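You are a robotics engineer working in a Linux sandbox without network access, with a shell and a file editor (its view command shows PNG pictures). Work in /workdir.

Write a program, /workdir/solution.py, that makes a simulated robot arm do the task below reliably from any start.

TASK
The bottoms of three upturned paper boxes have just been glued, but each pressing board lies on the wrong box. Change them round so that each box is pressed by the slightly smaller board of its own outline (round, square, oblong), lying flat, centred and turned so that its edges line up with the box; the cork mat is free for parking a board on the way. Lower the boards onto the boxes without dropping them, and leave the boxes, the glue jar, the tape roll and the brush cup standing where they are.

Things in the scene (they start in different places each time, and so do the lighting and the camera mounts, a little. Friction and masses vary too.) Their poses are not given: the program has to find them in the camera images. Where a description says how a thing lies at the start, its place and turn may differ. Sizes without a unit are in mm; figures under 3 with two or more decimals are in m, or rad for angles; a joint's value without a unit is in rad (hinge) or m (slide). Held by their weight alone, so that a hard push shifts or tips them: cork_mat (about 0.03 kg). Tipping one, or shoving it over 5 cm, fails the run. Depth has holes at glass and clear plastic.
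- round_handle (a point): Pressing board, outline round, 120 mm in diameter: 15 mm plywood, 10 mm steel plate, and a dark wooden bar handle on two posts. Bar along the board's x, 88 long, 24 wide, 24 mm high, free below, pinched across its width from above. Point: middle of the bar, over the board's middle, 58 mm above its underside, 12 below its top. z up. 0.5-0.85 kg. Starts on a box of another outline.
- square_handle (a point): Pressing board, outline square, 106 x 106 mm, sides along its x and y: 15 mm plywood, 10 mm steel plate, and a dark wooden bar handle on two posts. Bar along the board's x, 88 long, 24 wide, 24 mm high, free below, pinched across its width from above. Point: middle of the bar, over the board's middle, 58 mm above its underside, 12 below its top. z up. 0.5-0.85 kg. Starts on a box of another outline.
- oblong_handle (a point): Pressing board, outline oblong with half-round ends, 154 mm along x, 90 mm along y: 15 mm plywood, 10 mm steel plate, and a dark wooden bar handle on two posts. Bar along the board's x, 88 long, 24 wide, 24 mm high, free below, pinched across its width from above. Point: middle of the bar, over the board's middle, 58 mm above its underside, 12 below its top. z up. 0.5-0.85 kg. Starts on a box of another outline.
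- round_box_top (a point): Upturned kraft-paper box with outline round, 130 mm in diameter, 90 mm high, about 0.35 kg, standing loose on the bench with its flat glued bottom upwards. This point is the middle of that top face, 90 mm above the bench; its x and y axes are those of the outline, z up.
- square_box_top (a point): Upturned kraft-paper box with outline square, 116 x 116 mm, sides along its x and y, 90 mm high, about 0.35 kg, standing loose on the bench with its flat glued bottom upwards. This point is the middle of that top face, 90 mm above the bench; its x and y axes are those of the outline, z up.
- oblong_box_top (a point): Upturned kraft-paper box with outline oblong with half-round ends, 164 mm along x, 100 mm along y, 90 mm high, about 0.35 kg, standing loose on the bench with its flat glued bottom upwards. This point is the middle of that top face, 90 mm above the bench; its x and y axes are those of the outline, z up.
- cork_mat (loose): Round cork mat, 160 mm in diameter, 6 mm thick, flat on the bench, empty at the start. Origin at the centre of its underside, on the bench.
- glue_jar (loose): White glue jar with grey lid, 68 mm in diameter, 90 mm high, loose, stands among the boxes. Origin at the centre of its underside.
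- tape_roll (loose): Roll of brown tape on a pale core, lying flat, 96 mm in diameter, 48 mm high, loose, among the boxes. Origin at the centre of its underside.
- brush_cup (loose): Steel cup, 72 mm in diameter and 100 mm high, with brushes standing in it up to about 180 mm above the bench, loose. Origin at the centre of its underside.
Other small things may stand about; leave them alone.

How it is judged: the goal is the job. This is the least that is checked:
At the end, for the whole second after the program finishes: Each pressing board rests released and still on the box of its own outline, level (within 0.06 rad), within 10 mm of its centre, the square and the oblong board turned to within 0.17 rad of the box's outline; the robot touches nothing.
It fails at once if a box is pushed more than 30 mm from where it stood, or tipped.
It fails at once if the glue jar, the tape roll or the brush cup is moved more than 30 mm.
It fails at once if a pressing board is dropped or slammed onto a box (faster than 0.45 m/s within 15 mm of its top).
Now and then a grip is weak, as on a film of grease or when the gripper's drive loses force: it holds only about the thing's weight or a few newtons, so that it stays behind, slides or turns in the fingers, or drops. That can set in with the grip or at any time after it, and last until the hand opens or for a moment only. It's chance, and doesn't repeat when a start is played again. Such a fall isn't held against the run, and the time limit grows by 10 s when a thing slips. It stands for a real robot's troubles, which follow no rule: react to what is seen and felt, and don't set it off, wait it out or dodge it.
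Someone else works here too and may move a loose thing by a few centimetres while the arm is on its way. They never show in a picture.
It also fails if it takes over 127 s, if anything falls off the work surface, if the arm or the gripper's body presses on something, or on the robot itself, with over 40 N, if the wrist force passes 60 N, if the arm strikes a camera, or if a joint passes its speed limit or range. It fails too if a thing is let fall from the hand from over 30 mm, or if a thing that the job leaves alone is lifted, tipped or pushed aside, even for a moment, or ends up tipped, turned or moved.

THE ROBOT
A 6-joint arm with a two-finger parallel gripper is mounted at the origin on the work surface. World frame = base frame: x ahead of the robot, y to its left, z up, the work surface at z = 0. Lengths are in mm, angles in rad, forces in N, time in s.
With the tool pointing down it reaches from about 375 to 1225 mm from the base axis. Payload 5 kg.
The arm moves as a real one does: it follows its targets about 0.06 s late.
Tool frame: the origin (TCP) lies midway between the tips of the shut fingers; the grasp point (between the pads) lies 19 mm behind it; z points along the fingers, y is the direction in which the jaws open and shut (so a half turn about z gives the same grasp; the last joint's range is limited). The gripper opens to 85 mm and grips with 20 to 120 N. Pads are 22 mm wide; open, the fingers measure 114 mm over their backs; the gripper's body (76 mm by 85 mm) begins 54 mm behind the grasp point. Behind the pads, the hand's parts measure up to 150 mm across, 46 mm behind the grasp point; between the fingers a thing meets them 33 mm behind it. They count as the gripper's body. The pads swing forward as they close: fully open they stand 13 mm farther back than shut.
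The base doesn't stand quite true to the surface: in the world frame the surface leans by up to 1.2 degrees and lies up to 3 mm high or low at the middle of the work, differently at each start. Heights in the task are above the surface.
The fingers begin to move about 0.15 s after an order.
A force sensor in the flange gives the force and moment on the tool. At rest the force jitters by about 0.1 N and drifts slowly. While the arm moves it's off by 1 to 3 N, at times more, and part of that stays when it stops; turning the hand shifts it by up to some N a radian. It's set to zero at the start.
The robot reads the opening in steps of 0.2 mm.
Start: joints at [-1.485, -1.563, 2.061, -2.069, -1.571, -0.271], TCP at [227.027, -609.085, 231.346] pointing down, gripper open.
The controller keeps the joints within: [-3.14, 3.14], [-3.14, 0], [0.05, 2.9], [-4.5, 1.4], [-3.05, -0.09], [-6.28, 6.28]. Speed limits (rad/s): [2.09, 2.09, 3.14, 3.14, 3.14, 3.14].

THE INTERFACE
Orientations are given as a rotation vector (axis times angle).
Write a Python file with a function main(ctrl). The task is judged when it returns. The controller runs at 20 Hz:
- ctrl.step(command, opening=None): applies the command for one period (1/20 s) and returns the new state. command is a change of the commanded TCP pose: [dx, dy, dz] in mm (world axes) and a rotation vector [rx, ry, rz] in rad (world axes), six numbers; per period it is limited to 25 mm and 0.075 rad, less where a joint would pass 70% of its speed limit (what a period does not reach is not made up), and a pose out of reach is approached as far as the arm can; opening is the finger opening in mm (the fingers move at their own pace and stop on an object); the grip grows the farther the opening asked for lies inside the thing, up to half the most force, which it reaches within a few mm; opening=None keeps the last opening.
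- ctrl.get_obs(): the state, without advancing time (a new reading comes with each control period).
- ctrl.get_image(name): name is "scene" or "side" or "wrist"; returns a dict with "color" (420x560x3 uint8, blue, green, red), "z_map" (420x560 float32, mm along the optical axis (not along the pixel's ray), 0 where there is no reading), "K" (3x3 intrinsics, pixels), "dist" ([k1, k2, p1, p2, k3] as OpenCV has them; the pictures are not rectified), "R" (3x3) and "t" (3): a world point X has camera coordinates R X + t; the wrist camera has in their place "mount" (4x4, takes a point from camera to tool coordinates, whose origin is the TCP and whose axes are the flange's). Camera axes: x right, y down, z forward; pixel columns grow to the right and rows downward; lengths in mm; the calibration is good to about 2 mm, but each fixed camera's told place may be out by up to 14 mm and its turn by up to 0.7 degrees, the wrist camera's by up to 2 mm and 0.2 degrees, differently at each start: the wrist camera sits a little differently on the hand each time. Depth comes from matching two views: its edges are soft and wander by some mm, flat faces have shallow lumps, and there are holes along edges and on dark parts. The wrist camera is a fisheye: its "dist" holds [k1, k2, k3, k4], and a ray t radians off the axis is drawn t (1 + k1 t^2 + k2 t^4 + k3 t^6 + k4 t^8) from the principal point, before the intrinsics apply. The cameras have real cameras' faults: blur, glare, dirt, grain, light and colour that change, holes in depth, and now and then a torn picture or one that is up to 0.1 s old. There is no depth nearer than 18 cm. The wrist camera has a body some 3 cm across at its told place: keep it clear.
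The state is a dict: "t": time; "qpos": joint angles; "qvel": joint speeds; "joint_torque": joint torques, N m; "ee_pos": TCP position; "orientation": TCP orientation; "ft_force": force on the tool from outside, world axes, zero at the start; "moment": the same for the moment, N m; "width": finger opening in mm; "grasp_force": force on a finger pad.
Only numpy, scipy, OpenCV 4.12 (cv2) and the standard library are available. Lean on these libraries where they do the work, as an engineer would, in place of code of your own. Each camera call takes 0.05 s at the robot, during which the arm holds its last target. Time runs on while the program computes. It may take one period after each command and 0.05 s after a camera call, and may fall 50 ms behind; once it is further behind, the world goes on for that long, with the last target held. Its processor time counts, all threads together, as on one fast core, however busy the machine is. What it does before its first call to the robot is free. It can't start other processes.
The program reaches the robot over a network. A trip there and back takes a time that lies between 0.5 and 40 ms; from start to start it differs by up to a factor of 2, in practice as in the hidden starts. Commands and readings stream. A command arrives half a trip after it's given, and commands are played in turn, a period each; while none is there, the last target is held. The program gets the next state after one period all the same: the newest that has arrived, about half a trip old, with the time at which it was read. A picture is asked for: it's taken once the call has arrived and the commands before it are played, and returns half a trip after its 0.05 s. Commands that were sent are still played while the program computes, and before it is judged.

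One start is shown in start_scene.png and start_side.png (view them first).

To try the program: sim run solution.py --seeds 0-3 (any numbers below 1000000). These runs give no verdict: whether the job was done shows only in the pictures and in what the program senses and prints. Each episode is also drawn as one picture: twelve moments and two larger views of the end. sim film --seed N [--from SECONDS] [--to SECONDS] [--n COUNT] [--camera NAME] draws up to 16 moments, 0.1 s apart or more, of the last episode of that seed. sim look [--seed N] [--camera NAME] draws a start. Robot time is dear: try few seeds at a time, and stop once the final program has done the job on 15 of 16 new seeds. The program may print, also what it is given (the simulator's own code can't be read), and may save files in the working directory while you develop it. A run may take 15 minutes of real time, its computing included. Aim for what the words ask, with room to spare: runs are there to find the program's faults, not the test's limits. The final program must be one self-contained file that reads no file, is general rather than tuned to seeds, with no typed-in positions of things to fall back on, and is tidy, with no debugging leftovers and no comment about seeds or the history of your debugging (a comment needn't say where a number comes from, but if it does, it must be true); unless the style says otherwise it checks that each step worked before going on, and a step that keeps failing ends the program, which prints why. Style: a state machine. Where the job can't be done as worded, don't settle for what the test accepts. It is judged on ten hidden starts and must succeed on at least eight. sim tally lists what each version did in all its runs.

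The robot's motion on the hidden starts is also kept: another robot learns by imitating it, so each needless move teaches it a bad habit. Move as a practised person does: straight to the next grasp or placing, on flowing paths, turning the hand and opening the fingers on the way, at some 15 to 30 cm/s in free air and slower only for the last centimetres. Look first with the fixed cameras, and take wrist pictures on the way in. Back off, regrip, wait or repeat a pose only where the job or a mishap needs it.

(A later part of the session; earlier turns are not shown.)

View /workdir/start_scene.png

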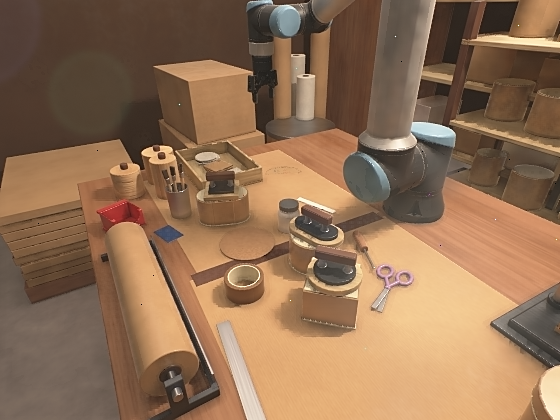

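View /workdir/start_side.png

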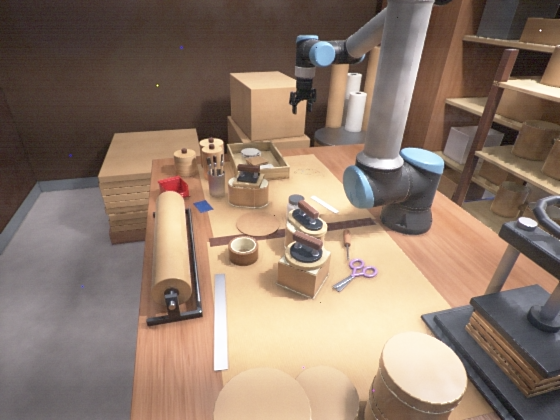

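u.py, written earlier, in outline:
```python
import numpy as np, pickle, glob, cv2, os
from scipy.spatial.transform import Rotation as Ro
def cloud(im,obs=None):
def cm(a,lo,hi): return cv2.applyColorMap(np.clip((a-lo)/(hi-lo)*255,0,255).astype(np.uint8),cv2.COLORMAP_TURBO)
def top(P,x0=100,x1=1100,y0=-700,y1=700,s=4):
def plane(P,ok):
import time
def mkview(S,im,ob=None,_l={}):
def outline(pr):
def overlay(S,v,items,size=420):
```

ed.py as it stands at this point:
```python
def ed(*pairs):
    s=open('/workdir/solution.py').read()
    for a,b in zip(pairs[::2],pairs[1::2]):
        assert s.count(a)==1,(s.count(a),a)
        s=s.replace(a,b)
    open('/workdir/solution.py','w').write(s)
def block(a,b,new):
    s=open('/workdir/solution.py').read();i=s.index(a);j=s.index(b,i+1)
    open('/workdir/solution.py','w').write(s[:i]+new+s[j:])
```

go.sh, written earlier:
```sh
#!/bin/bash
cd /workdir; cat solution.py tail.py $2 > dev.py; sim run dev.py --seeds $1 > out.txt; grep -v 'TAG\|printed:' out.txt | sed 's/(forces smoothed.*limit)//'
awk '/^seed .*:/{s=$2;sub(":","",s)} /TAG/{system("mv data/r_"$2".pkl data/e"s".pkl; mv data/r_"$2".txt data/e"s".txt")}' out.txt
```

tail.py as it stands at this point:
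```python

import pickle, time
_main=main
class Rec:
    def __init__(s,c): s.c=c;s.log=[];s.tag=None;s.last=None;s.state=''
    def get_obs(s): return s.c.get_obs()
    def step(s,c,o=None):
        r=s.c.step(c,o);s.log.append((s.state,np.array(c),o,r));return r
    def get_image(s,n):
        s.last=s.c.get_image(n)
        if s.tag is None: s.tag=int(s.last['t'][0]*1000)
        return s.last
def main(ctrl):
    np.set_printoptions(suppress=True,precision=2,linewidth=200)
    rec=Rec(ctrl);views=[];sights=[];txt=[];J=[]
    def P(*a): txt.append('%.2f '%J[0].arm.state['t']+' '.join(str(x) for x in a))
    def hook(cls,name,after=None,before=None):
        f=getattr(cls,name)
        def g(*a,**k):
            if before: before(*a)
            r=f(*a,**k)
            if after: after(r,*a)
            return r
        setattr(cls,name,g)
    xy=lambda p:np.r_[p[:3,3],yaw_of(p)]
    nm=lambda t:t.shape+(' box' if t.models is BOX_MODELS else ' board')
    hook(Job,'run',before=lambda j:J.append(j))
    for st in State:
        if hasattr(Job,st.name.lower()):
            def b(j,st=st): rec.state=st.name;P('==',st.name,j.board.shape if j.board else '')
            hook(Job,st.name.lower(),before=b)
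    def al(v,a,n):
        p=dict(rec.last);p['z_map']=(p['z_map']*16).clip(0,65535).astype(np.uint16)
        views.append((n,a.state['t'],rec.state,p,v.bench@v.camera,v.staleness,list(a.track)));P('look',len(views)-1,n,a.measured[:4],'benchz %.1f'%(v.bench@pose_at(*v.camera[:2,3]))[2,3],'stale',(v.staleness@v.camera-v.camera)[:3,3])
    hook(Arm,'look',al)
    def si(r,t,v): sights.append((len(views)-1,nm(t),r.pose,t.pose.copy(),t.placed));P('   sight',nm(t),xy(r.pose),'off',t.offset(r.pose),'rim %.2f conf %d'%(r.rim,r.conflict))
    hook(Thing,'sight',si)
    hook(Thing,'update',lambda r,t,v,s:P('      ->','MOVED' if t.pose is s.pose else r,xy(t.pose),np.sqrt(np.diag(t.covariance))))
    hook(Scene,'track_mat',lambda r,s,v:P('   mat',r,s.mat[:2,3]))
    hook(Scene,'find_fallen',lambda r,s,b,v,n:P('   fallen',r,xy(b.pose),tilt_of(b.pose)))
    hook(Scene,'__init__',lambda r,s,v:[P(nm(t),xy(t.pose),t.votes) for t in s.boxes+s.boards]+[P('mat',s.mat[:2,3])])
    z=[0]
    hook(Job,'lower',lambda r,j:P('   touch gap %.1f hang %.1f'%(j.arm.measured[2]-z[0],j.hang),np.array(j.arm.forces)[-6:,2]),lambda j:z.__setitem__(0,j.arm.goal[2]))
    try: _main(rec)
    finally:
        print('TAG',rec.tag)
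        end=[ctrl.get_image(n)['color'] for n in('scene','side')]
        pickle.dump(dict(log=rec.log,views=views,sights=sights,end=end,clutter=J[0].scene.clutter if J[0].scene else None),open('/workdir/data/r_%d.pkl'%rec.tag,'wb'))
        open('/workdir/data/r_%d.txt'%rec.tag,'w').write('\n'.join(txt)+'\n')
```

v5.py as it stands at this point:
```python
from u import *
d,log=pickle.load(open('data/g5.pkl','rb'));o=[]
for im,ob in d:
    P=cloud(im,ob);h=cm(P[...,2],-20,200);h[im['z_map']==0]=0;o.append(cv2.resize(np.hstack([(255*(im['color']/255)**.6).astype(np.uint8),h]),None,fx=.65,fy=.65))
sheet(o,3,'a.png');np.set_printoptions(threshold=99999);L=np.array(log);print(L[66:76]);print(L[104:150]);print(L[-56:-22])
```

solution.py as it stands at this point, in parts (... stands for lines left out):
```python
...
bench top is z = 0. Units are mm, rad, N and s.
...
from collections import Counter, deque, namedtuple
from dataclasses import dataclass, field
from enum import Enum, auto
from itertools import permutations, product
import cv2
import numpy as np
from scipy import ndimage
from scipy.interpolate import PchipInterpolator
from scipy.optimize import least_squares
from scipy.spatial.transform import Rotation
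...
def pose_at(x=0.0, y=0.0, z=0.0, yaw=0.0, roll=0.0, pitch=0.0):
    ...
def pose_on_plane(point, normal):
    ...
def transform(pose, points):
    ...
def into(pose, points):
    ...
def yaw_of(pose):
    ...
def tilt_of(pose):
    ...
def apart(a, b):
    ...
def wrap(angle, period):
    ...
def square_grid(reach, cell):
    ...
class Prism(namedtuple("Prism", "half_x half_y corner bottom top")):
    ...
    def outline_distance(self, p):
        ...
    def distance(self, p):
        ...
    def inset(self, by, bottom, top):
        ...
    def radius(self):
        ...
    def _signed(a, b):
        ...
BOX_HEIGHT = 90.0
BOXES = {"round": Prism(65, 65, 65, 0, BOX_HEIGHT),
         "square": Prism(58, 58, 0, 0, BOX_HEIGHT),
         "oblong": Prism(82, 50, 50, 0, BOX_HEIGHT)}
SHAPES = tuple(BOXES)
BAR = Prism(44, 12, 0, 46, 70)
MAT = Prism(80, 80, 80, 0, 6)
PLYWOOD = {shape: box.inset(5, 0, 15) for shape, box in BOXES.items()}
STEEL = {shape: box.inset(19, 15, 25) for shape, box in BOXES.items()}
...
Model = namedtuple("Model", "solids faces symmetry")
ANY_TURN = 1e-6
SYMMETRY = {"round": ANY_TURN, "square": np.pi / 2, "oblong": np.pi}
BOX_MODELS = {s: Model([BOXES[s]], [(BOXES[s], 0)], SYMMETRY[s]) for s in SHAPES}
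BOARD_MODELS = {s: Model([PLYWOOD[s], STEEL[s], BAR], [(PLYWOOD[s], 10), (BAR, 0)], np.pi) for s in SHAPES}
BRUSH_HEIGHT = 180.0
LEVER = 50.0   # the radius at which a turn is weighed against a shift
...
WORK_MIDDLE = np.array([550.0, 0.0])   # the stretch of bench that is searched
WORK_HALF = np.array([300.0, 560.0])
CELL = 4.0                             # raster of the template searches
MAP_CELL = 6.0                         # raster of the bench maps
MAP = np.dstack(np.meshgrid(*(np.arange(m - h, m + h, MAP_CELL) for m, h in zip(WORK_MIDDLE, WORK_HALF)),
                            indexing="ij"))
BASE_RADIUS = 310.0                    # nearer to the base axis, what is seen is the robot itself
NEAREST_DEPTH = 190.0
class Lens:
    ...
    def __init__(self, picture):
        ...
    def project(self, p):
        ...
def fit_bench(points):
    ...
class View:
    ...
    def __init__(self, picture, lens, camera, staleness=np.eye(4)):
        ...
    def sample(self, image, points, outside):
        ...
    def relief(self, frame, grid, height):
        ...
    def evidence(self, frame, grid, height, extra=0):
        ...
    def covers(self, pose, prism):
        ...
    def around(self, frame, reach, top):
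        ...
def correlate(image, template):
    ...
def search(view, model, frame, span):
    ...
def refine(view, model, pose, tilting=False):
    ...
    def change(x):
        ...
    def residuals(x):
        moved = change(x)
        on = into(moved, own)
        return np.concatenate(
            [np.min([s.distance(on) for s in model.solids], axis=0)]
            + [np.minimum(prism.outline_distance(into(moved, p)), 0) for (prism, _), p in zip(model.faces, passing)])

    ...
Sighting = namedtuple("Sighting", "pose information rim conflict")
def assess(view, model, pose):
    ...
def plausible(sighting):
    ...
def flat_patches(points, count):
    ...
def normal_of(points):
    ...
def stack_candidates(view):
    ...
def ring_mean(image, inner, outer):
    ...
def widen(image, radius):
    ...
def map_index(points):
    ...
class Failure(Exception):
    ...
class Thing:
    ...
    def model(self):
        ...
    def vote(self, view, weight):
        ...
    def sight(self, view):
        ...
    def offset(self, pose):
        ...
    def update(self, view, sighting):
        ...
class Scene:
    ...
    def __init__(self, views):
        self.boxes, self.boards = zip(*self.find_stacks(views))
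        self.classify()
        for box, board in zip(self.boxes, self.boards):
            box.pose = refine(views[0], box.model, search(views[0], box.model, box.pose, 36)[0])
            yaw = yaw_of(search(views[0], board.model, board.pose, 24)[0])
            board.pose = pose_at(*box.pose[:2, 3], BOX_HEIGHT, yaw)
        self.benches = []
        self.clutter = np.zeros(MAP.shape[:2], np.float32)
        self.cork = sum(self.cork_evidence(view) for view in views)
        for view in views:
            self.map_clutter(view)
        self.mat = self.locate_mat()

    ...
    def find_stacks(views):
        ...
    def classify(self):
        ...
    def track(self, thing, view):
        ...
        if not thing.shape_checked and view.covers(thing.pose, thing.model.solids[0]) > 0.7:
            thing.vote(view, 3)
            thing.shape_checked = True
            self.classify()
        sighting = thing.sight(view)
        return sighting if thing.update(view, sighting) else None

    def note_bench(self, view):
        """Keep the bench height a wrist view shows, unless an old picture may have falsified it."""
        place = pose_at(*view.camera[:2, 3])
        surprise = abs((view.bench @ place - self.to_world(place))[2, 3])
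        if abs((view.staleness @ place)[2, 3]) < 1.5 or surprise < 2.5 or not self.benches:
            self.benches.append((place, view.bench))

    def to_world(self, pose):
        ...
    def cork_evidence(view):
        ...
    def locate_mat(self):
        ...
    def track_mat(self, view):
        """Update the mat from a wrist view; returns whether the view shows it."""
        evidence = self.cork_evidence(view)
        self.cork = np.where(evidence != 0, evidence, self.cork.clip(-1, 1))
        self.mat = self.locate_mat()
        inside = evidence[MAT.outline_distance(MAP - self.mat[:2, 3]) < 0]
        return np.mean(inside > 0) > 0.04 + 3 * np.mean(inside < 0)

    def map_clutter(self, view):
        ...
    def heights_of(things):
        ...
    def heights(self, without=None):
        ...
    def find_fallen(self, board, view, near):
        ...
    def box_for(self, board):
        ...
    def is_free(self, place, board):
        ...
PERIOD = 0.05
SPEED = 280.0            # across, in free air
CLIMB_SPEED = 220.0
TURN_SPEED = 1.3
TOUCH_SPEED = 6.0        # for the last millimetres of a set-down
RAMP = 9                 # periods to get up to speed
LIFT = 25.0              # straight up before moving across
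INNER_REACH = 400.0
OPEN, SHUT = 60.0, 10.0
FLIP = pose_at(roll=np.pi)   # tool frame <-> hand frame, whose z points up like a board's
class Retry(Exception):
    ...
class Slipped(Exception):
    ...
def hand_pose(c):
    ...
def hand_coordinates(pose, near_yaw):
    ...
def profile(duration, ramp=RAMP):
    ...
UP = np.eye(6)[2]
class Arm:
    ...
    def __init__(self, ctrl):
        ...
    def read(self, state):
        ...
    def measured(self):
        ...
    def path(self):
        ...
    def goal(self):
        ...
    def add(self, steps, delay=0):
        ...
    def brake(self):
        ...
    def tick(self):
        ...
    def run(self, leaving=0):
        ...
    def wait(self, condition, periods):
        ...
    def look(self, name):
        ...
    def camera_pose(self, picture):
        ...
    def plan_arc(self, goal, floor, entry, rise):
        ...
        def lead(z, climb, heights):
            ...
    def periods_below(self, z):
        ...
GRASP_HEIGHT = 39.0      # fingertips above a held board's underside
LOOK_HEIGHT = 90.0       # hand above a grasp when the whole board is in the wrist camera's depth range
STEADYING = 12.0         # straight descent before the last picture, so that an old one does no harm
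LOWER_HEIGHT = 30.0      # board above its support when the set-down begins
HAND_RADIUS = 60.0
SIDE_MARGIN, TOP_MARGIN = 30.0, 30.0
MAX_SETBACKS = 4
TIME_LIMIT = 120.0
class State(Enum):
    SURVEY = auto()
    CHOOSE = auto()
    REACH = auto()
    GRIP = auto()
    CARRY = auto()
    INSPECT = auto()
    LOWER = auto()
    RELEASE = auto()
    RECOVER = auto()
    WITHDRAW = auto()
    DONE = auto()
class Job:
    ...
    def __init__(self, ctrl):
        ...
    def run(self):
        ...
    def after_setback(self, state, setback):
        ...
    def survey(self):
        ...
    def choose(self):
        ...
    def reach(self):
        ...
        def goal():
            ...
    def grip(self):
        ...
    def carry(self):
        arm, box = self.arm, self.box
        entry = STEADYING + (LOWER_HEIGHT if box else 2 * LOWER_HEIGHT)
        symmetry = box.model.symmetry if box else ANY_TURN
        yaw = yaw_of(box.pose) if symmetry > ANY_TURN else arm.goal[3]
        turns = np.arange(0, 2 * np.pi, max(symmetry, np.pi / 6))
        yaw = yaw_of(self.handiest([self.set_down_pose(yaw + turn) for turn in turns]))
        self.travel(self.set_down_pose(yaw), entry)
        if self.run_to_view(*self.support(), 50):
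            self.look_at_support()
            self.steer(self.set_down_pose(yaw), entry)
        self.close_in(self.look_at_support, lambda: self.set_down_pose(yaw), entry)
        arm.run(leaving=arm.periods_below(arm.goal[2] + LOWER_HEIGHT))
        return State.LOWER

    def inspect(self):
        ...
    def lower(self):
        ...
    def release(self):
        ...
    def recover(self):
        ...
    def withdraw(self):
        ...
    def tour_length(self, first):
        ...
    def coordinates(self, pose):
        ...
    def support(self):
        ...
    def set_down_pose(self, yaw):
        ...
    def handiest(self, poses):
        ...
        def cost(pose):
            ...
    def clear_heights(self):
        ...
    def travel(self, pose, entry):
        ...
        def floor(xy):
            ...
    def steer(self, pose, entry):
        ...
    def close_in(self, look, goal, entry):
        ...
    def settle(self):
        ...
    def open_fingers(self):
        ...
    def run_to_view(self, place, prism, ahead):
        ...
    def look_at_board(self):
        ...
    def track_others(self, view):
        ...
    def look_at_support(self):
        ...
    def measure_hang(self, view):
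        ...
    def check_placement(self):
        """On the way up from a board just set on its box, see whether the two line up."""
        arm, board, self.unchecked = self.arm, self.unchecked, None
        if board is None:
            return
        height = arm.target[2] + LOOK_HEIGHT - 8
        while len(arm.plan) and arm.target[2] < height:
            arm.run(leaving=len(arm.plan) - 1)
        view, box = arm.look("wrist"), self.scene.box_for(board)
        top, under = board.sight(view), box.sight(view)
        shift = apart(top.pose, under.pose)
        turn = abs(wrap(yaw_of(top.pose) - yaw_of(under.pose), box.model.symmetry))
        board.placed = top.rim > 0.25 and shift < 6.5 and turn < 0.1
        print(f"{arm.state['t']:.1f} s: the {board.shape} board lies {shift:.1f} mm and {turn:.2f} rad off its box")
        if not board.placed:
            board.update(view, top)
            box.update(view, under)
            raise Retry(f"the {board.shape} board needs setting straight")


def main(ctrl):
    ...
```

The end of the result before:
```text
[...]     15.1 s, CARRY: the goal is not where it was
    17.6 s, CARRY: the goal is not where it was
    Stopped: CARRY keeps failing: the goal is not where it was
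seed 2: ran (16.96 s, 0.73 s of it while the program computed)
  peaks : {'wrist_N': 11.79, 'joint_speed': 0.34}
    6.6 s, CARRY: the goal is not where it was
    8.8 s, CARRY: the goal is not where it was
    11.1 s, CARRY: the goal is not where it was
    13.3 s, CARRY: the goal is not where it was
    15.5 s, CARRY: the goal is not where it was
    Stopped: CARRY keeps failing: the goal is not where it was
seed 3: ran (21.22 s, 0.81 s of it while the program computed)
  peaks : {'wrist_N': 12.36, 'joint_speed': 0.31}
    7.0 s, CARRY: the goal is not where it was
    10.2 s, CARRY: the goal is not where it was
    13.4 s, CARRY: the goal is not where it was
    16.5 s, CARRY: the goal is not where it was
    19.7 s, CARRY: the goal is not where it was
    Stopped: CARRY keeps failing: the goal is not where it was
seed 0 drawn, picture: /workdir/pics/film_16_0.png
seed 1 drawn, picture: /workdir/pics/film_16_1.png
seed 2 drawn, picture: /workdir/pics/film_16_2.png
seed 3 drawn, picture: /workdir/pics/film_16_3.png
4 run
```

```bash
cd /workdir; for s in 0 1 2 3; do echo S$s; grep -v 'sight\|->' data/e$s.txt | sed -n 10,32p; done
cat > v6.py <<'E'
from u import *
import solution as S
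def load(s): return pickle.load(open('data/e%d.pkl'%s,'rb'))
_l={}
def view(d,i):
    n,t,st,p,cam,stale,tr=d['views'][i];p=dict(p);p['z_map']=p['z_map'].astype(np.float32)/16
    if n not in _l:_l[n]=S.Lens(p)
    v=S.View(p,_l[n],cam,stale);v.color=p['color'];return v
def pair(v,lo=-8,hi=12):
    h=cm(np.nan_to_num(v.points[...,2]),lo,hi);h[np.isnan(v.points[...,2])]=0
    return np.hstack([(255*(v.color/255)**.7).astype(np.uint8),h])
if __name__=='__main__':
    o=[]
    for s in range(4):
        d=load(s);i=[k for k,x in enumerate(d['views']) if x[2]=='INSPECT'][0]
        o.append(pair(view(d,i-1)))
    sheet(o,2,'a.png')
E
python3 v6.py
```

View /workdir/a.png

```text
S0
0.16 mat [490. 136.]
0.94 look 2 wrist [ 227.03 -609.09  231.35   -1.21] benchz -3.1 stale [-0. -0. -0.]
0.94 == CHOOSE 
0.94 == REACH round
2.04 look 3 wrist [ 342.69 -427.09  251.05   -1.77] benchz -1.1 stale [ 9.43 20.53  0.01]
2.09    mat False [490. 136.]
2.83 look 4 wrist [ 418.02 -322.43  221.7    -2.09] benchz -0.3 stale [  1.01   1.64 -13.25]
3.06    mat False [490. 136.]
3.56 == GRIP round
4.01 == CARRY round
6.45 look 5 wrist [489.03 135.84 113.78  -1.99] benchz 4.9 stale [  0.48   4.53 -20.84]
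6.45    mat False [496. 142.]
6.45 == INSPECT round
8.20 look 6 wrist [539.2  240.78 234.9   -1.99] benchz 5.5 stale [ 0.04 -0.01  0.06]
8.20    mat True [502. 142.]
8.20 == CARRY round
8.60 look 7 wrist [529.79 216.25 234.9   -1.99] benchz 5.1 stale [ -4.6  -11.85  -0.1 ]
8.60    mat True [502. 142.]
9.49 look 8 wrist [500.89 141.64 117.01  -1.99] benchz 4.9 stale [ -0.08   0.01 -21.22]
9.49    mat True [502. 142.]
9.64 == LOWER round
10.89    touch gap 0.5 hang 39.0 [-6.62 -6.2  -2.37  8.98 10.07  5.28]
10.89 == RELEASE round
S1
0.17 mat [610. 364.]
0.93 look 2 wrist [ 227.02 -609.1   231.35   -1.21] benchz 6.4 stale [-0.   -0.01  0.  ]
0.93 == CHOOSE 
0.93 == REACH oblong
2.12 look 3 wrist [ 360.59 -399.07  251.03   -1.46] benchz 3.9 stale [12.93 21.88  0.01]
2.17    mat False [610. 364.]
2.86 look 4 wrist [ 420.5  -304.27  224.75   -1.49] benchz 3.0 stale [  1.57   1.55 -12.93]
3.08    mat False [610. 364.]
3.58 == GRIP oblong
4.03 == CARRY oblong
7.38 look 5 wrist [609.56 363.91 105.79  -1.46] benchz -2.1 stale [  0.83   3.66 -20.13]
7.38    mat False [610. 364.]
7.38 == INSPECT oblong
8.83 look 6 wrist [599.15 473.55 166.54  -1.46] benchz -1.0 stale [0.03 0.03 0.11]
8.83    mat True [610. 364.]
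8.83 == CARRY oblong
9.47 look 7 wrist [603.02 434.97 167.65  -1.46] benchz -1.1 stale [  1.78 -17.63   0.04]
9.47    mat True [610. 364.]
10.02 look 8 wrist [609.69 363.64 107.64  -1.46] benchz -0.7 stale [  0.23  -4.61 -20.15]
10.02    mat False [610. 364.]
10.02 == INSPECT oblong
11.51 look 9 wrist [599.13 473.46 172.4   -1.46] benchz -1.1 stale [0.03 0.03 0.05]
11.51    mat True [610. 364.]
S2
0.15 mat [ 436. -206.]
0.90 look 2 wrist [ 227.03 -609.08  231.35   -1.21] benchz -8.9 stale [-0.    0.    0.01]
0.90 == CHOOSE 
0.90 == REACH oblong
3.03 look 3 wrist [ 534.38 -207.9   251.13   -0.1 ] benchz -4.9 stale [13.94 27.36  0.03]
3.18    mat True [ 430. -218.]
3.82 look 4 wrist [ 614.   -116.32  218.32    0.12] benchz -2.6 stale [  1.1    0.71 -13.63]
4.23    mat False [ 430. -218.]
4.53 == GRIP oblong
4.98 == CARRY oblong
6.62 look 5 wrist [ 429.16 -217.87  103.96    0.1 ] benchz -3.8 stale [ -4.23  -1.86 -19.13]
6.62    mat False [ 430. -218.]
6.62 == INSPECT oblong
7.80 look 6 wrist [ 319.84 -229.7   109.48    0.1 ] benchz -4.9 stale [ 0.04 -0.01 -0.01]
7.80    mat True [ 430. -218.]
7.80 == CARRY oblong
8.28 look 7 wrist [ 371.75 -224.64  121.99    0.1 ] benchz -4.8 stale [22.01  2.14  4.59]
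8.28    mat True [ 430. -218.]
8.82 look 8 wrist [ 429.54 -218.07  102.49    0.1 ] benchz -3.9 stale [ 1.65  0.24 -9.78]
8.82    mat False [ 430. -218.]
8.82 == INSPECT oblong
10.05 look 9 wrist [ 319.85 -229.71  114.74    0.1 ] benchz -4.9 stale [ 0.03 -0.02 -0.01]
10.05    mat True [ 430. -218.]
S3
0.22 mat [ 484. -302.]
0.98 look 2 wrist [ 227.03 -609.08  231.35   -1.21] benchz -6.3 stale [-0.  0. -0.]
0.98 == CHOOSE 
0.98 == REACH oblong
3.02 look 3 wrist [ 544.54 -240.85  251.12   -2.07] benchz -1.5 stale [14.6  20.31  0.03]
3.08    mat True [ 478. -308.]
3.77 look 4 wrist [ 610.83 -154.95  223.02   -2.24] benchz 0.5 stale [ -0.17   1.2  -13.21]
3.99    mat True [ 478. -308.]
4.49 == GRIP oblong
4.94 == CARRY oblong
5.89 look 5 wrist [ 575.41 -195.26  246.92   -2.27] benchz -0.4 stale [-13.98 -16.08  10.14]
5.89    mat True [ 478. -308.]
6.99 look 6 wrist [ 476.18 -307.25  108.12   -2.27] benchz -4.7 stale [ -0.07   0.15 -20.74]
6.99    mat False [ 478. -308.]
6.99 == INSPECT oblong
8.78 look 7 wrist [ 543.64 -224.22  248.18   -2.27] benchz -1.5 stale [ 0.02 -0.02  0.05]
8.78    mat True [ 478. -308.]
8.78 == CARRY oblong
9.22 look 8 wrist [ 520.13 -253.58  248.19   -2.27] benchz -2.1 stale [-10.75 -13.41  -0.01]
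9.22    mat True [ 478. -308.]
10.17 look 9 wrist [ 476.32 -307.38  109.16   -2.27] benchz -3.3 stale [ -0.04   0.07 -21.11]
10.17    mat False [ 478. -308.]
10.17 == INSPECT oblong
```

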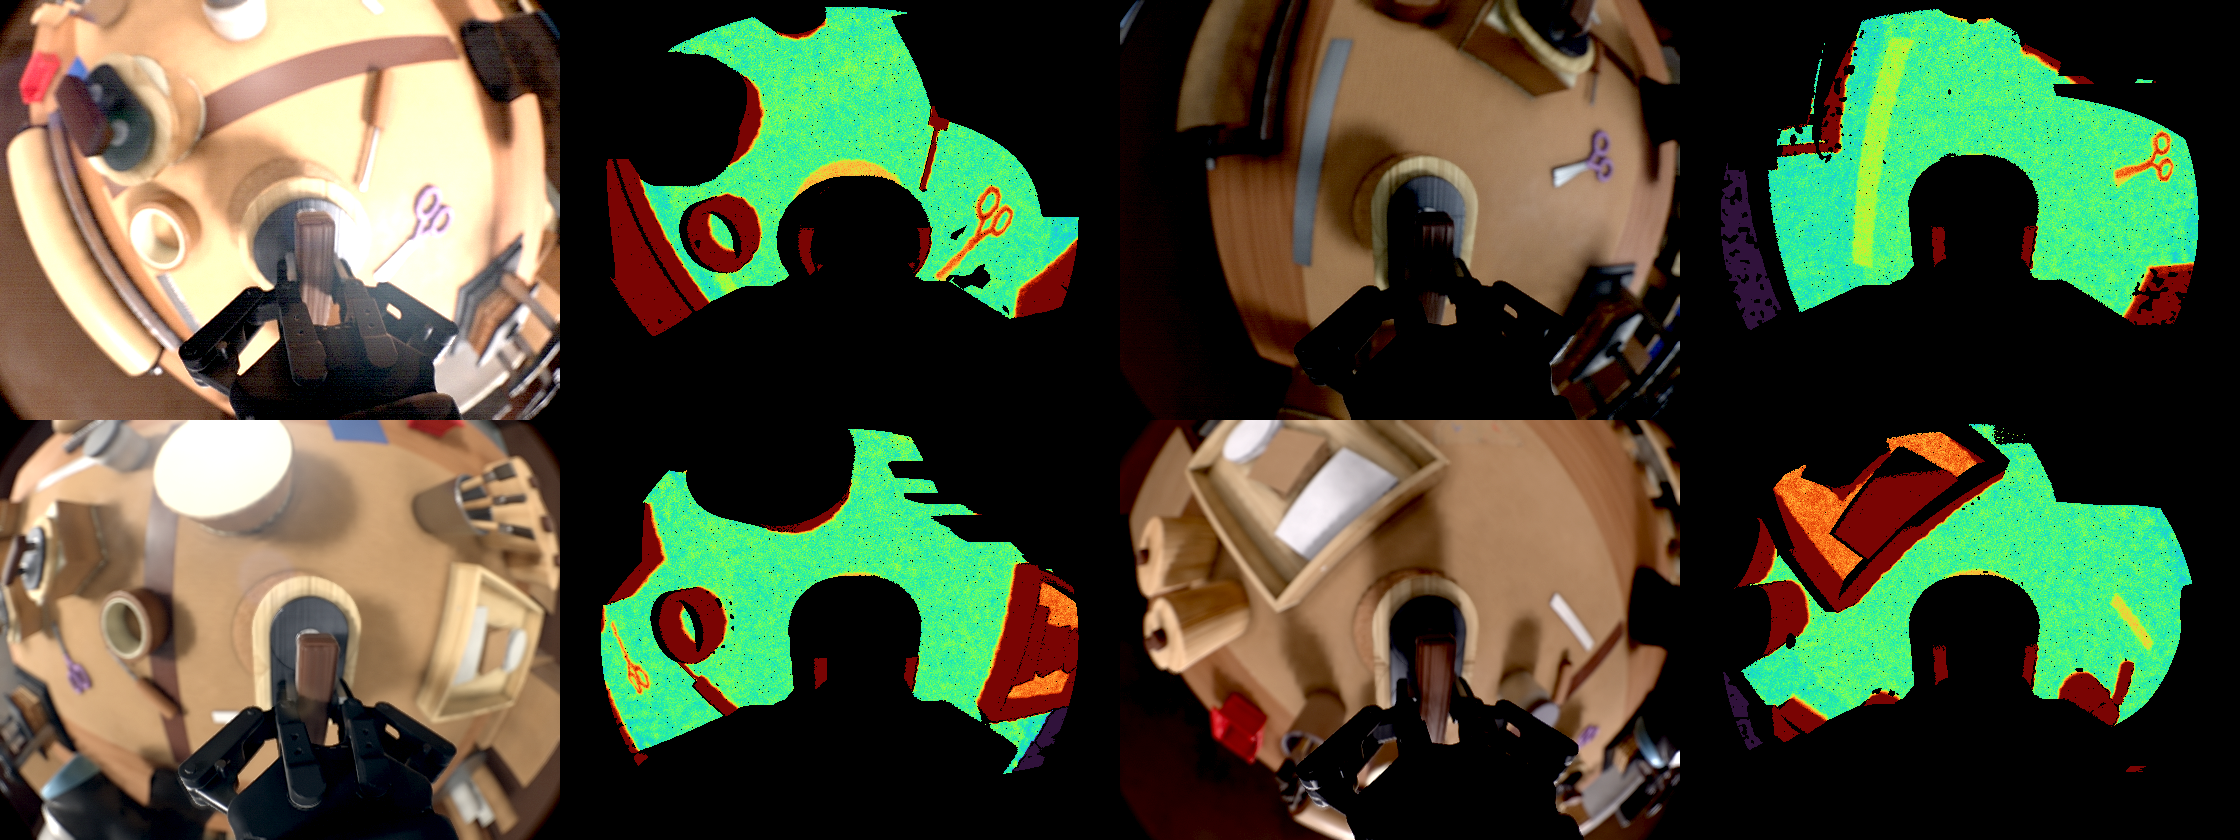

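```bash
cd /workdir; python3 - <<'E'
from ed import *
ed('''returns whether the view shows it."""
        evidence''','''returns whether it is borne out, now and before."""
        evidence''',
'''        inside = evidence[MAT.outline_distance(MAP - self.mat[:2, 3]) < 0]
        return np.mean(inside > 0) > 0.04 + 3 * np.mean(inside < 0)
''','''        inside = MAT.outline_distance(MAP - self.mat[:2, 3]) < -MAP_CELL
        return self.cork[inside].mean() > 0.15 and np.mean(evidence[inside] < 0) < 0.05
''',
'''        self.benches = []
''','''        self.surveyed = {box: box.pose for box in self.boxes}
        self.benches = []
''',
'''    def note_bench(self, view):''','''    def seems_moved(self, box, view):
        """Whether the survey's camera now shows a box clearly elsewhere than it is thought to be."""
        camera_error = np.median([self.surveyed[b][:2, 3] - b.pose[:2, 3] for b in self.boxes], axis=0)
        expected = [pose_at(*camera_error) @ box.pose]
        if apart(self.surveyed[box], expected[0]) < 12:
            expected.append(self.surveyed[box])
        sighting = box.sight(view)
        return sighting.rim > 0.3 and all(apart(sighting.pose, pose) > 14 for pose in expected)

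    def note_bench(self, view):''',
'''            self.steer(self.set_down_pose(yaw), entry)
''','''            self.steer(self.set_down_pose(yaw), entry)
        elif box:
            arm.run(leaving=np.sum(np.hypot(*(arm.path - arm.goal)[:, :2].T) < 30))
            if self.scene.seems_moved(box, arm.look("scene")):
                raise Retry(f"the {box.shape} box seems to have been moved")
''')
E
cat >> tail.py <<'E'
E
sed -i "s/^    hook(Scene,'track_mat'/    hook(Scene,'seems_moved',lambda r,s,b,v:P('   seems',r,xy(s.surveyed[b])))\n&/" tail.py
./go.sh 1-4; grep -B1 'MOVED\|seems' data/e[1-4].txt
```

```text
seed 1: ran (48.89 s, 1.28 s of it while the program computed)
  peaks : {'wrist_N': 12.74, 'joint_speed': 0.29}
    16.7 s: the round board lies 2.0 mm and 0.00 rad off its box
    23.5 s: the square board lies 2.2 mm and 0.02 rad off its box
    31.4 s: the oblong board lies 2.9 mm and 0.11 rad off its box
    31.4 s, WITHDRAW: the oblong board needs setting straight
    36.6 s: the oblong board lies 5.7 mm and 0.23 rad off its box
    36.6 s, WITHDRAW: the oblong board needs setting straight
    41.9 s: the oblong board lies 3.7 mm and 0.16 rad off its box
    41.9 s, WITHDRAW: the oblong board needs setting straight
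    47.1 s: the oblong board lies 1.7 mm and 0.05 rad off its box
    Done: each board lies on its own box.
seed 2: ran (33.51 s, 0.9 s of it while the program computed)
  peaks : {'wrist_N': 12.18, 'joint_speed': 0.45}
    16.2 s: the round board lies 1.5 mm and 0.00 rad off its box
    23.8 s: the square board lies 0.1 mm and 0.01 rad off its box
    31.8 s: the oblong board lies 0.4 mm and 0.00 rad off its box
    Done: each board lies on its own box.
seed 3: ran (34.88 s, 0.92 s of it while the program computed)
  peaks : {'wrist_N': 13.22, 'joint_speed': 0.31}
    16.6 s: the round board lies 0.7 mm and 0.00 rad off its box
    24.3 s: the square board lies 3.1 mm and 0.00 rad off its box
    33.1 s: the oblong board lies 1.1 mm and 0.02 rad off its box
    Done: each board lies on its own box.
seed 4: ran (33.66 s, 0.92 s of it while the program computed)
  peaks : {'wrist_N': 10.79, 'joint_speed': 0.52}
    15.5 s: the round board lies 1.5 mm and 0.00 rad off its box
    23.9 s: the square board lies 1.0 mm and 0.01 rad off its box
    31.9 s: the oblong board lies 0.9 mm and 0.02 rad off its box
    Done: each board lies on its own box.
seed 1 drawn, picture: /workdir/pics/film_20_1.png
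seed 2 drawn, picture: /workdir/pics/film_20_2.png
seed 3 drawn, picture: /workdir/pics/film_20_3.png
seed 4 drawn, picture: /workdir/pics/film_20_4.png
4 run
data/e1.txt-20.58    sight square box [510.68 109.18   0.    -0.34] off [ 1.31  2.72 -1.09] rim 0.38 conf 50
data/e1.txt:20.58    seems False [511.19 109.19   0.    -0.34]
--
data/e1.txt-33.42    sight oblong box [ 572.05 -200.56    0.      0.91] off [ 4.74 -0.62  5.3 ] rim 0.51 conf 28
data/e1.txt:33.42    seems False [ 571.15 -200.62    0.      0.9 ]
--
data/e1.txt-38.65    sight oblong box [ 572.55 -200.81    0.      0.86] off [ 5.62 -0.61  3.21] rim 0.54 conf 32
data/e1.txt:38.65    seems False [ 571.15 -200.62    0.      0.9 ]
--
data/e1.txt-43.88    sight oblong box [ 572.94 -200.7     0.      0.9 ] off [ 5.83 -0.28  5.29] rim 0.51 conf 26
data/e1.txt:43.88    seems False [ 571.15 -200.62    0.      0.9 ]
--
data/e3.txt-30.28    sight oblong box [509.23 387.44   0.     1.22] off [-3.15 -0.52  0.67] rim 0.67 conf 2
data/e3.txt:30.28    seems False [509.59 386.64   0.     1.24]
```

```bash
cd /workdir; grep -A1 'oblong box\|look' data/e1.txt | grep -v '^--' | grep -A1 'oblong' | head -90
cat > v7.py <<'E'
from v6 import *
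import sys
o=[]
for s in sys.argv[2:]:
  d=load(int(s))
  for i in range(len(d['views'])):
    it=[x for x in d['sights'] if x[0]==i]
    if sys.argv[1]=='check': it=it if len(it)==2 and it[0][4] and it[0][1].split()[0]==it[1][1].split()[0] else []
    else: it=[x for x in it if sys.argv[1] in x[1]]
    if it:
        a=overlay(S,view(d,i),[((S.BOX_MODELS if 'box' in x[1] else S.BOARD_MODELS)[x[1].split()[0]],x[2]) for x in it[::-1]],320);cv2.putText(a,'%s:%d'%(s,i),(5,20),0,.6,(255,255,255),2);o.append(a)
sheet(o,6,'a.png')
E
python3 v7.py 'oblong box' 1
```

View /workdir/a.png

```text
0.17 oblong box [ 571.15 -200.62    0.      0.9 ] [564.19 482.5  684.31]
0.17 square box [511.19 109.19   0.    -0.34] [359.22 490.99 293.23]
--
2.12    sight oblong board [ 415.39 -308.53   90.     -1.47] off [-6.89 -6.28  5.21] rim 0.57 conf 0
2.86 look 4 wrist [ 420.5  -304.27  224.75   -1.49] benchz 3.0 stale [  1.57   1.55 -12.93]
2.86    sight oblong board [ 415.15 -307.9    90.     -1.44] off [-3.12 -2.91  2.56] rim 0.83 conf 1
7.38 look 5 wrist [609.56 363.91 105.79  -1.46] benchz -2.1 stale [  0.83   3.66 -20.13]
--
18.09    sight oblong box [ 567.9  -203.04    0.      0.67] off [ -3.25  -2.42 -11.53] rim 0.20 conf 0
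18.09       -> True [ 568.13 -198.55    0.      0.84] [3.14 4.27 4.33]
--
24.73    sight oblong board [610.81 363.88   6.    -1.45] off [-0.54  0.1   0.99] rim 0.84 conf 0
28.02 look 17 wrist [581.12 -44.2  227.58  -2.07] benchz 0.6 stale [ -6.44 -25.39   0.13]
28.02    sight oblong box [ 566.24 -203.49    0.      0.79] off [-1.9  -4.94 -2.51] rim 0.82 conf 0
28.02       -> True [ 567.82 -199.65    0.      0.8 ] [2.27 3.6  1.78]
--
28.86    sight oblong box [ 566.84 -202.37    0.      0.71] off [-0.97 -2.72 -4.79] rim 0.08 conf 0
28.86       -> True [ 567.49 -199.82    0.      0.8 ] [1.88 3.31 1.86]
--
31.40    sight oblong board [ 568.77 -199.98   90.     -2.33] off [ 1.28 -0.16  0.67] rim 0.78 conf 0
31.40    sight oblong box [ 567.42 -202.57    0.      0.71] off [-0.07 -2.76 -4.63] rim 0.13 conf 0
31.40       -> True [ 568.32 -199.93   90.     -2.33] [1.88 1.65 1.59]
--
32.17    sight oblong board [ 568.34 -199.91   90.     -2.33] off [ 0.02  0.03 -0.14] rim 0.83 conf 0
32.37    sight oblong box [ 566.82 -202.01    0.      0.73] off [-0.64 -2.15 -3.61] rim 0.12 conf 0
32.37       -> True [ 567.3  -199.94    0.      0.8 ] [1.61 2.4  2.  ]
--
33.42    sight oblong box [ 572.05 -200.56    0.      0.91] off [ 4.74 -0.62  5.3 ] rim 0.51 conf 28
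33.42    seems False [ 571.15 -200.62    0.      0.9 ]
--
34.36    sight oblong box [ 563.16 -198.72    0.      0.88] off [-4.15  1.22  3.89] rim 0.06 conf 0
34.36       -> True [ 566.51 -200.11    0.      0.8 ] [1.54 2.42 2.07]
--
36.65    sight oblong board [ 567.63 -200.87   90.     -2.34] off [ 1.12 -0.75 -0.02] rim 0.78 conf 0
36.65    sight oblong box [ 569.71 -206.17    0.      0.57] off [  3.21  -6.06 -11.39] rim 0.07 conf 0
36.65       -> True [ 567.22 -200.67   90.     -2.34] [1.89 1.66 1.59]
--
37.40    sight oblong board [ 567.43 -201.23   90.     -2.36] off [ 0.2  -0.56 -0.75] rim 0.83 conf 0
37.60    sight oblong box [ 566.5  -201.75    0.      0.75] off [-0.52 -1.88 -2.38] rim 0.09 conf 0
37.60       -> True [ 566.93 -200.2     0.      0.8 ] [1.51 2.13 2.17]
--
38.65    sight oblong box [ 572.55 -200.81    0.      0.86] off [ 5.62 -0.61  3.21] rim 0.54 conf 32
38.65    seems False [ 571.15 -200.62    0.      0.9 ]
--
39.60    sight oblong box [ 566.54 -202.      0.      0.73] off [-0.39 -1.8  -3.27] rim 0.07 conf 0
39.60       -> True [ 566.86 -200.2     0.      0.8 ] [1.47 2.17 2.23]
--
41.89    sight oblong board [ 568.01 -200.85   90.     -2.35] off [ 1.15 -0.65 -0.05] rim 0.77 conf 0
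41.89    sight oblong box [ 568.77 -204.52    0.      0.64] off [ 1.91 -4.32 -7.88] rim 0.06 conf 4
41.89       -> True [ 567.61 -200.68   90.     -2.35] [1.87 1.66 1.6 ]
--
42.64    sight oblong board [ 567.83 -200.84   90.     -2.34] off [ 0.22 -0.17  0.27] rim 0.82 conf 0
42.84    sight oblong box [ 567.29 -202.21    0.      0.73] off [ 0.2  -1.8  -3.06] rim 0.08 conf 0
42.84       -> True [ 567.11 -200.42    0.      0.79] [1.48 2.06 2.32]
--
43.88    sight oblong box [ 572.94 -200.7     0.      0.9 ] off [ 5.83 -0.28  5.29] rim 0.51 conf 26
43.88    seems False [ 571.15 -200.62    0.      0.9 ]
--
44.83    sight oblong box [ 566.6  -202.36    0.      0.72] off [-0.51 -1.94 -3.45] rim 0.06 conf 0
44.83       -> True [ 567.03 -200.43    0.      0.79] [1.46 2.12 2.38]
--
47.13    sight oblong board [ 567.82 -201.02   90.     -2.35] off [ 0.79 -0.6  -0.27] rim 0.77 conf 0
47.13    sight oblong box [ 567.   -202.55    0.      0.74] off [-0.03 -2.13 -2.55] rim 0.08 conf 0
```

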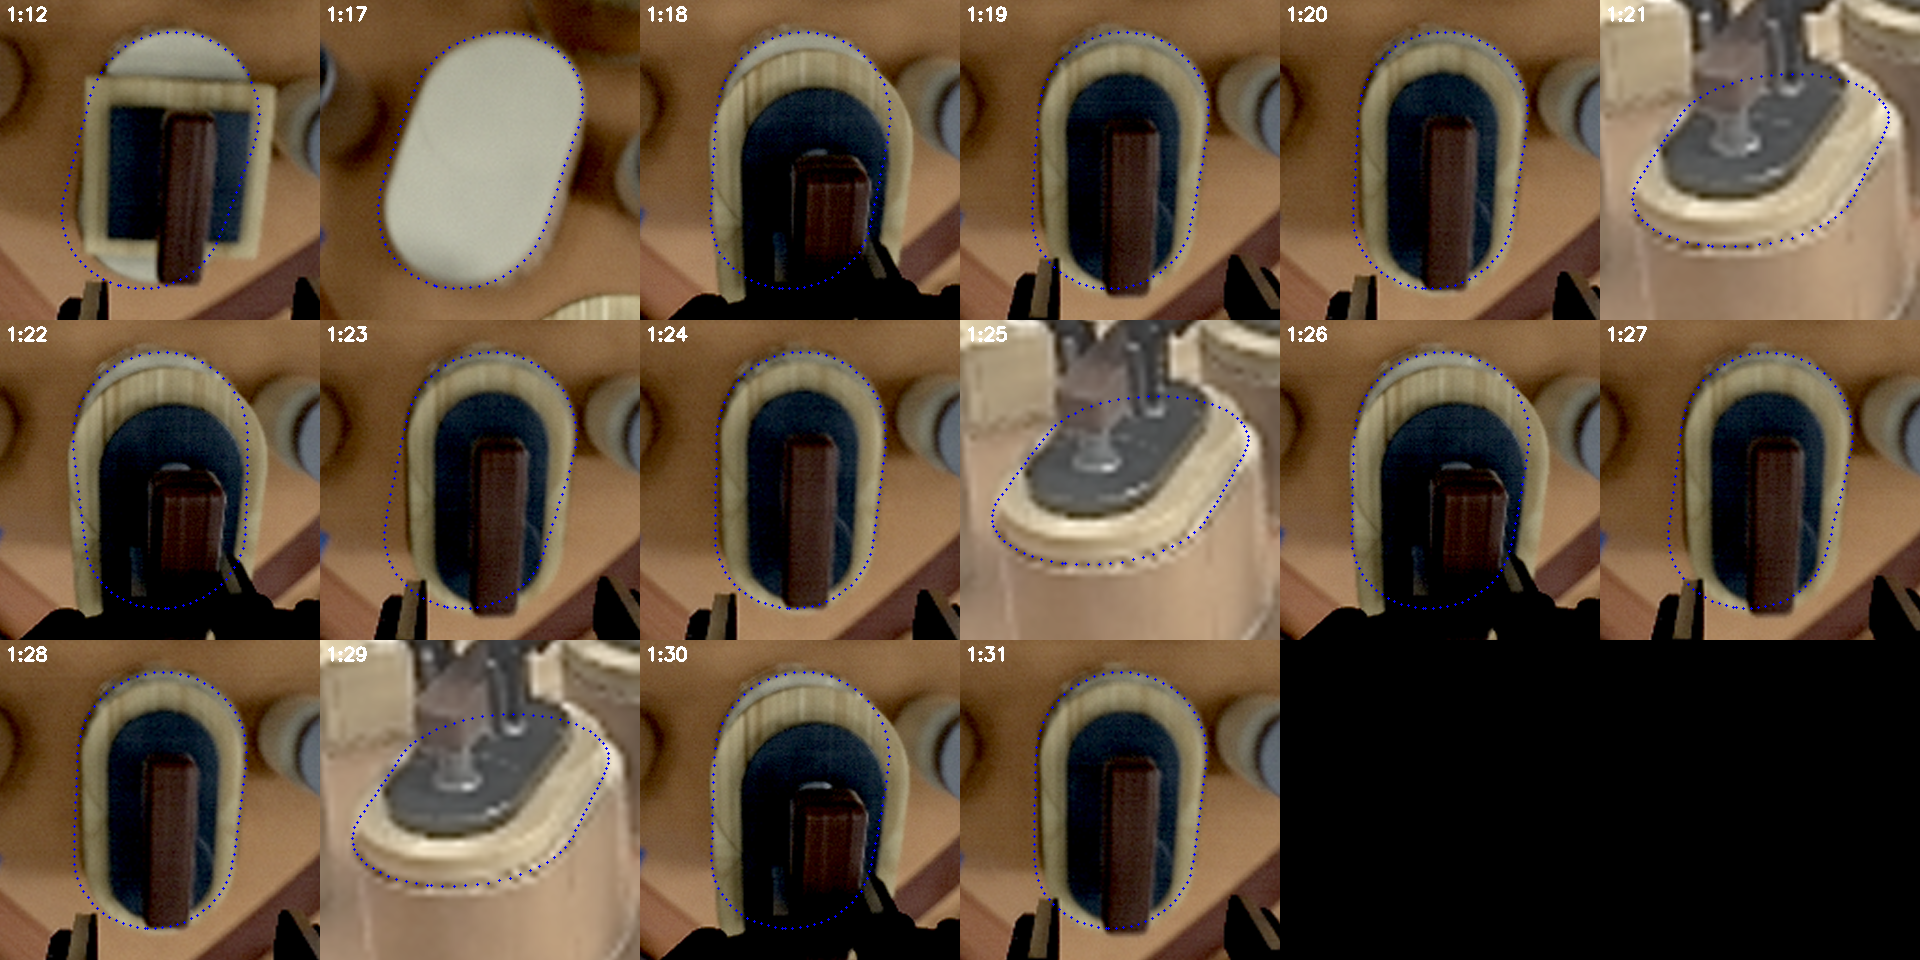

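```bash
cd /workdir; python3 - <<'E'
from ed import *
ed('''        return np.concatenate(
            [np.min([s.distance(on) for s in model.solids], axis=0)]
            + [np.minimum(prism.outline_distance(into(moved, p)), 0) for (prism, _), p in zip(model.faces, passing)])
''','''        pierced = [prism.outline_distance(into(moved, p)).clip(max=0) for (prism, _), p in zip(model.faces, passing)]
        # The last term keeps the fit from drifting where the view does not pin it down.
        return np.concatenate([np.min([s.distance(on) for s in model.solids], axis=0), *pierced, 0.5 * x])
''',
'''        top, under = board.sight(view), box.sight(view)
        shift = apart(top.pose, under.pose)
        turn = abs(wrap(yaw_of(top.pose) - yaw_of(under.pose), box.model.symmetry))
''','''        top = board.sight(view)
        # Little of the box shows now: see how far that little pulls a box away from right under the board.
        under = Thing(BOX_MODELS, top.pose @ pose_at(z=-BOX_HEIGHT), box.shape)
        rim = under.sight(view)
        misfit = np.linalg.solve(rim.information + np.eye(3) / 6.0 ** 2, rim.information @ under.offset(rim.pose))
        shift, turn = np.hypot(*misfit[:2]), abs(misfit[2]) / LEVER
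''','box.update(view, under)','box.update(view, rim)')
E
cat > t5.py <<'E'
from u import *
import solution as S
d,log=pickle.load(open('data/g5.pkl','rb'))
for i in(0,1,2):
    v=mkview(S,*d[i])
    for y in(.1,.35):
        t=S.Thing(S.BOX_MODELS,S.pose_at(440,-193,0,y),'oblong');r=t.sight(v);t.update(v,r);print(i,r.pose[:2,3],S.yaw_of(r.pose),r.rim,t.pose[:2,3],S.yaw_of(t.pose),np.sqrt(np.diag(t.covariance)))
E
python3 t5.py
```

```text
0 [ 430.53 -187.28] 0.09873354709242603 0.21153846153846154 [ 430.99 -187.8 ] 0.10304129544977987 [3.13 4.02 3.77]
0 [ 430.63 -187.8 ] 0.11469575884768532 0.23076923076923078 [ 431.01 -189.92] 0.2272009505799575 [3.06 3.7  3.48]
1 [ 430.85 -185.99] 0.06765805642349053 0.21153846153846154 [ 431.35 -187.49] 0.10219762475968543 [2.94 4.48 4.53]
1 [ 430.84 -186.14] 0.07276279642441491 0.21153846153846154 [ 431.88 -193.52] 0.3050507385885395 [2.94 4.48 4.53]
2 [ 430.57 -186.32] 0.07432616959319653 0.1858974358974359 [ 431.02 -187.7 ] 0.10518091548373527 [3.02 4.56 4.74]
2 [ 430.55 -186.41] 0.07742985237853386 0.1794871794871795 [ 431.15 -194.29] 0.32695504398693115 [3.02 4.64 4.74]
```

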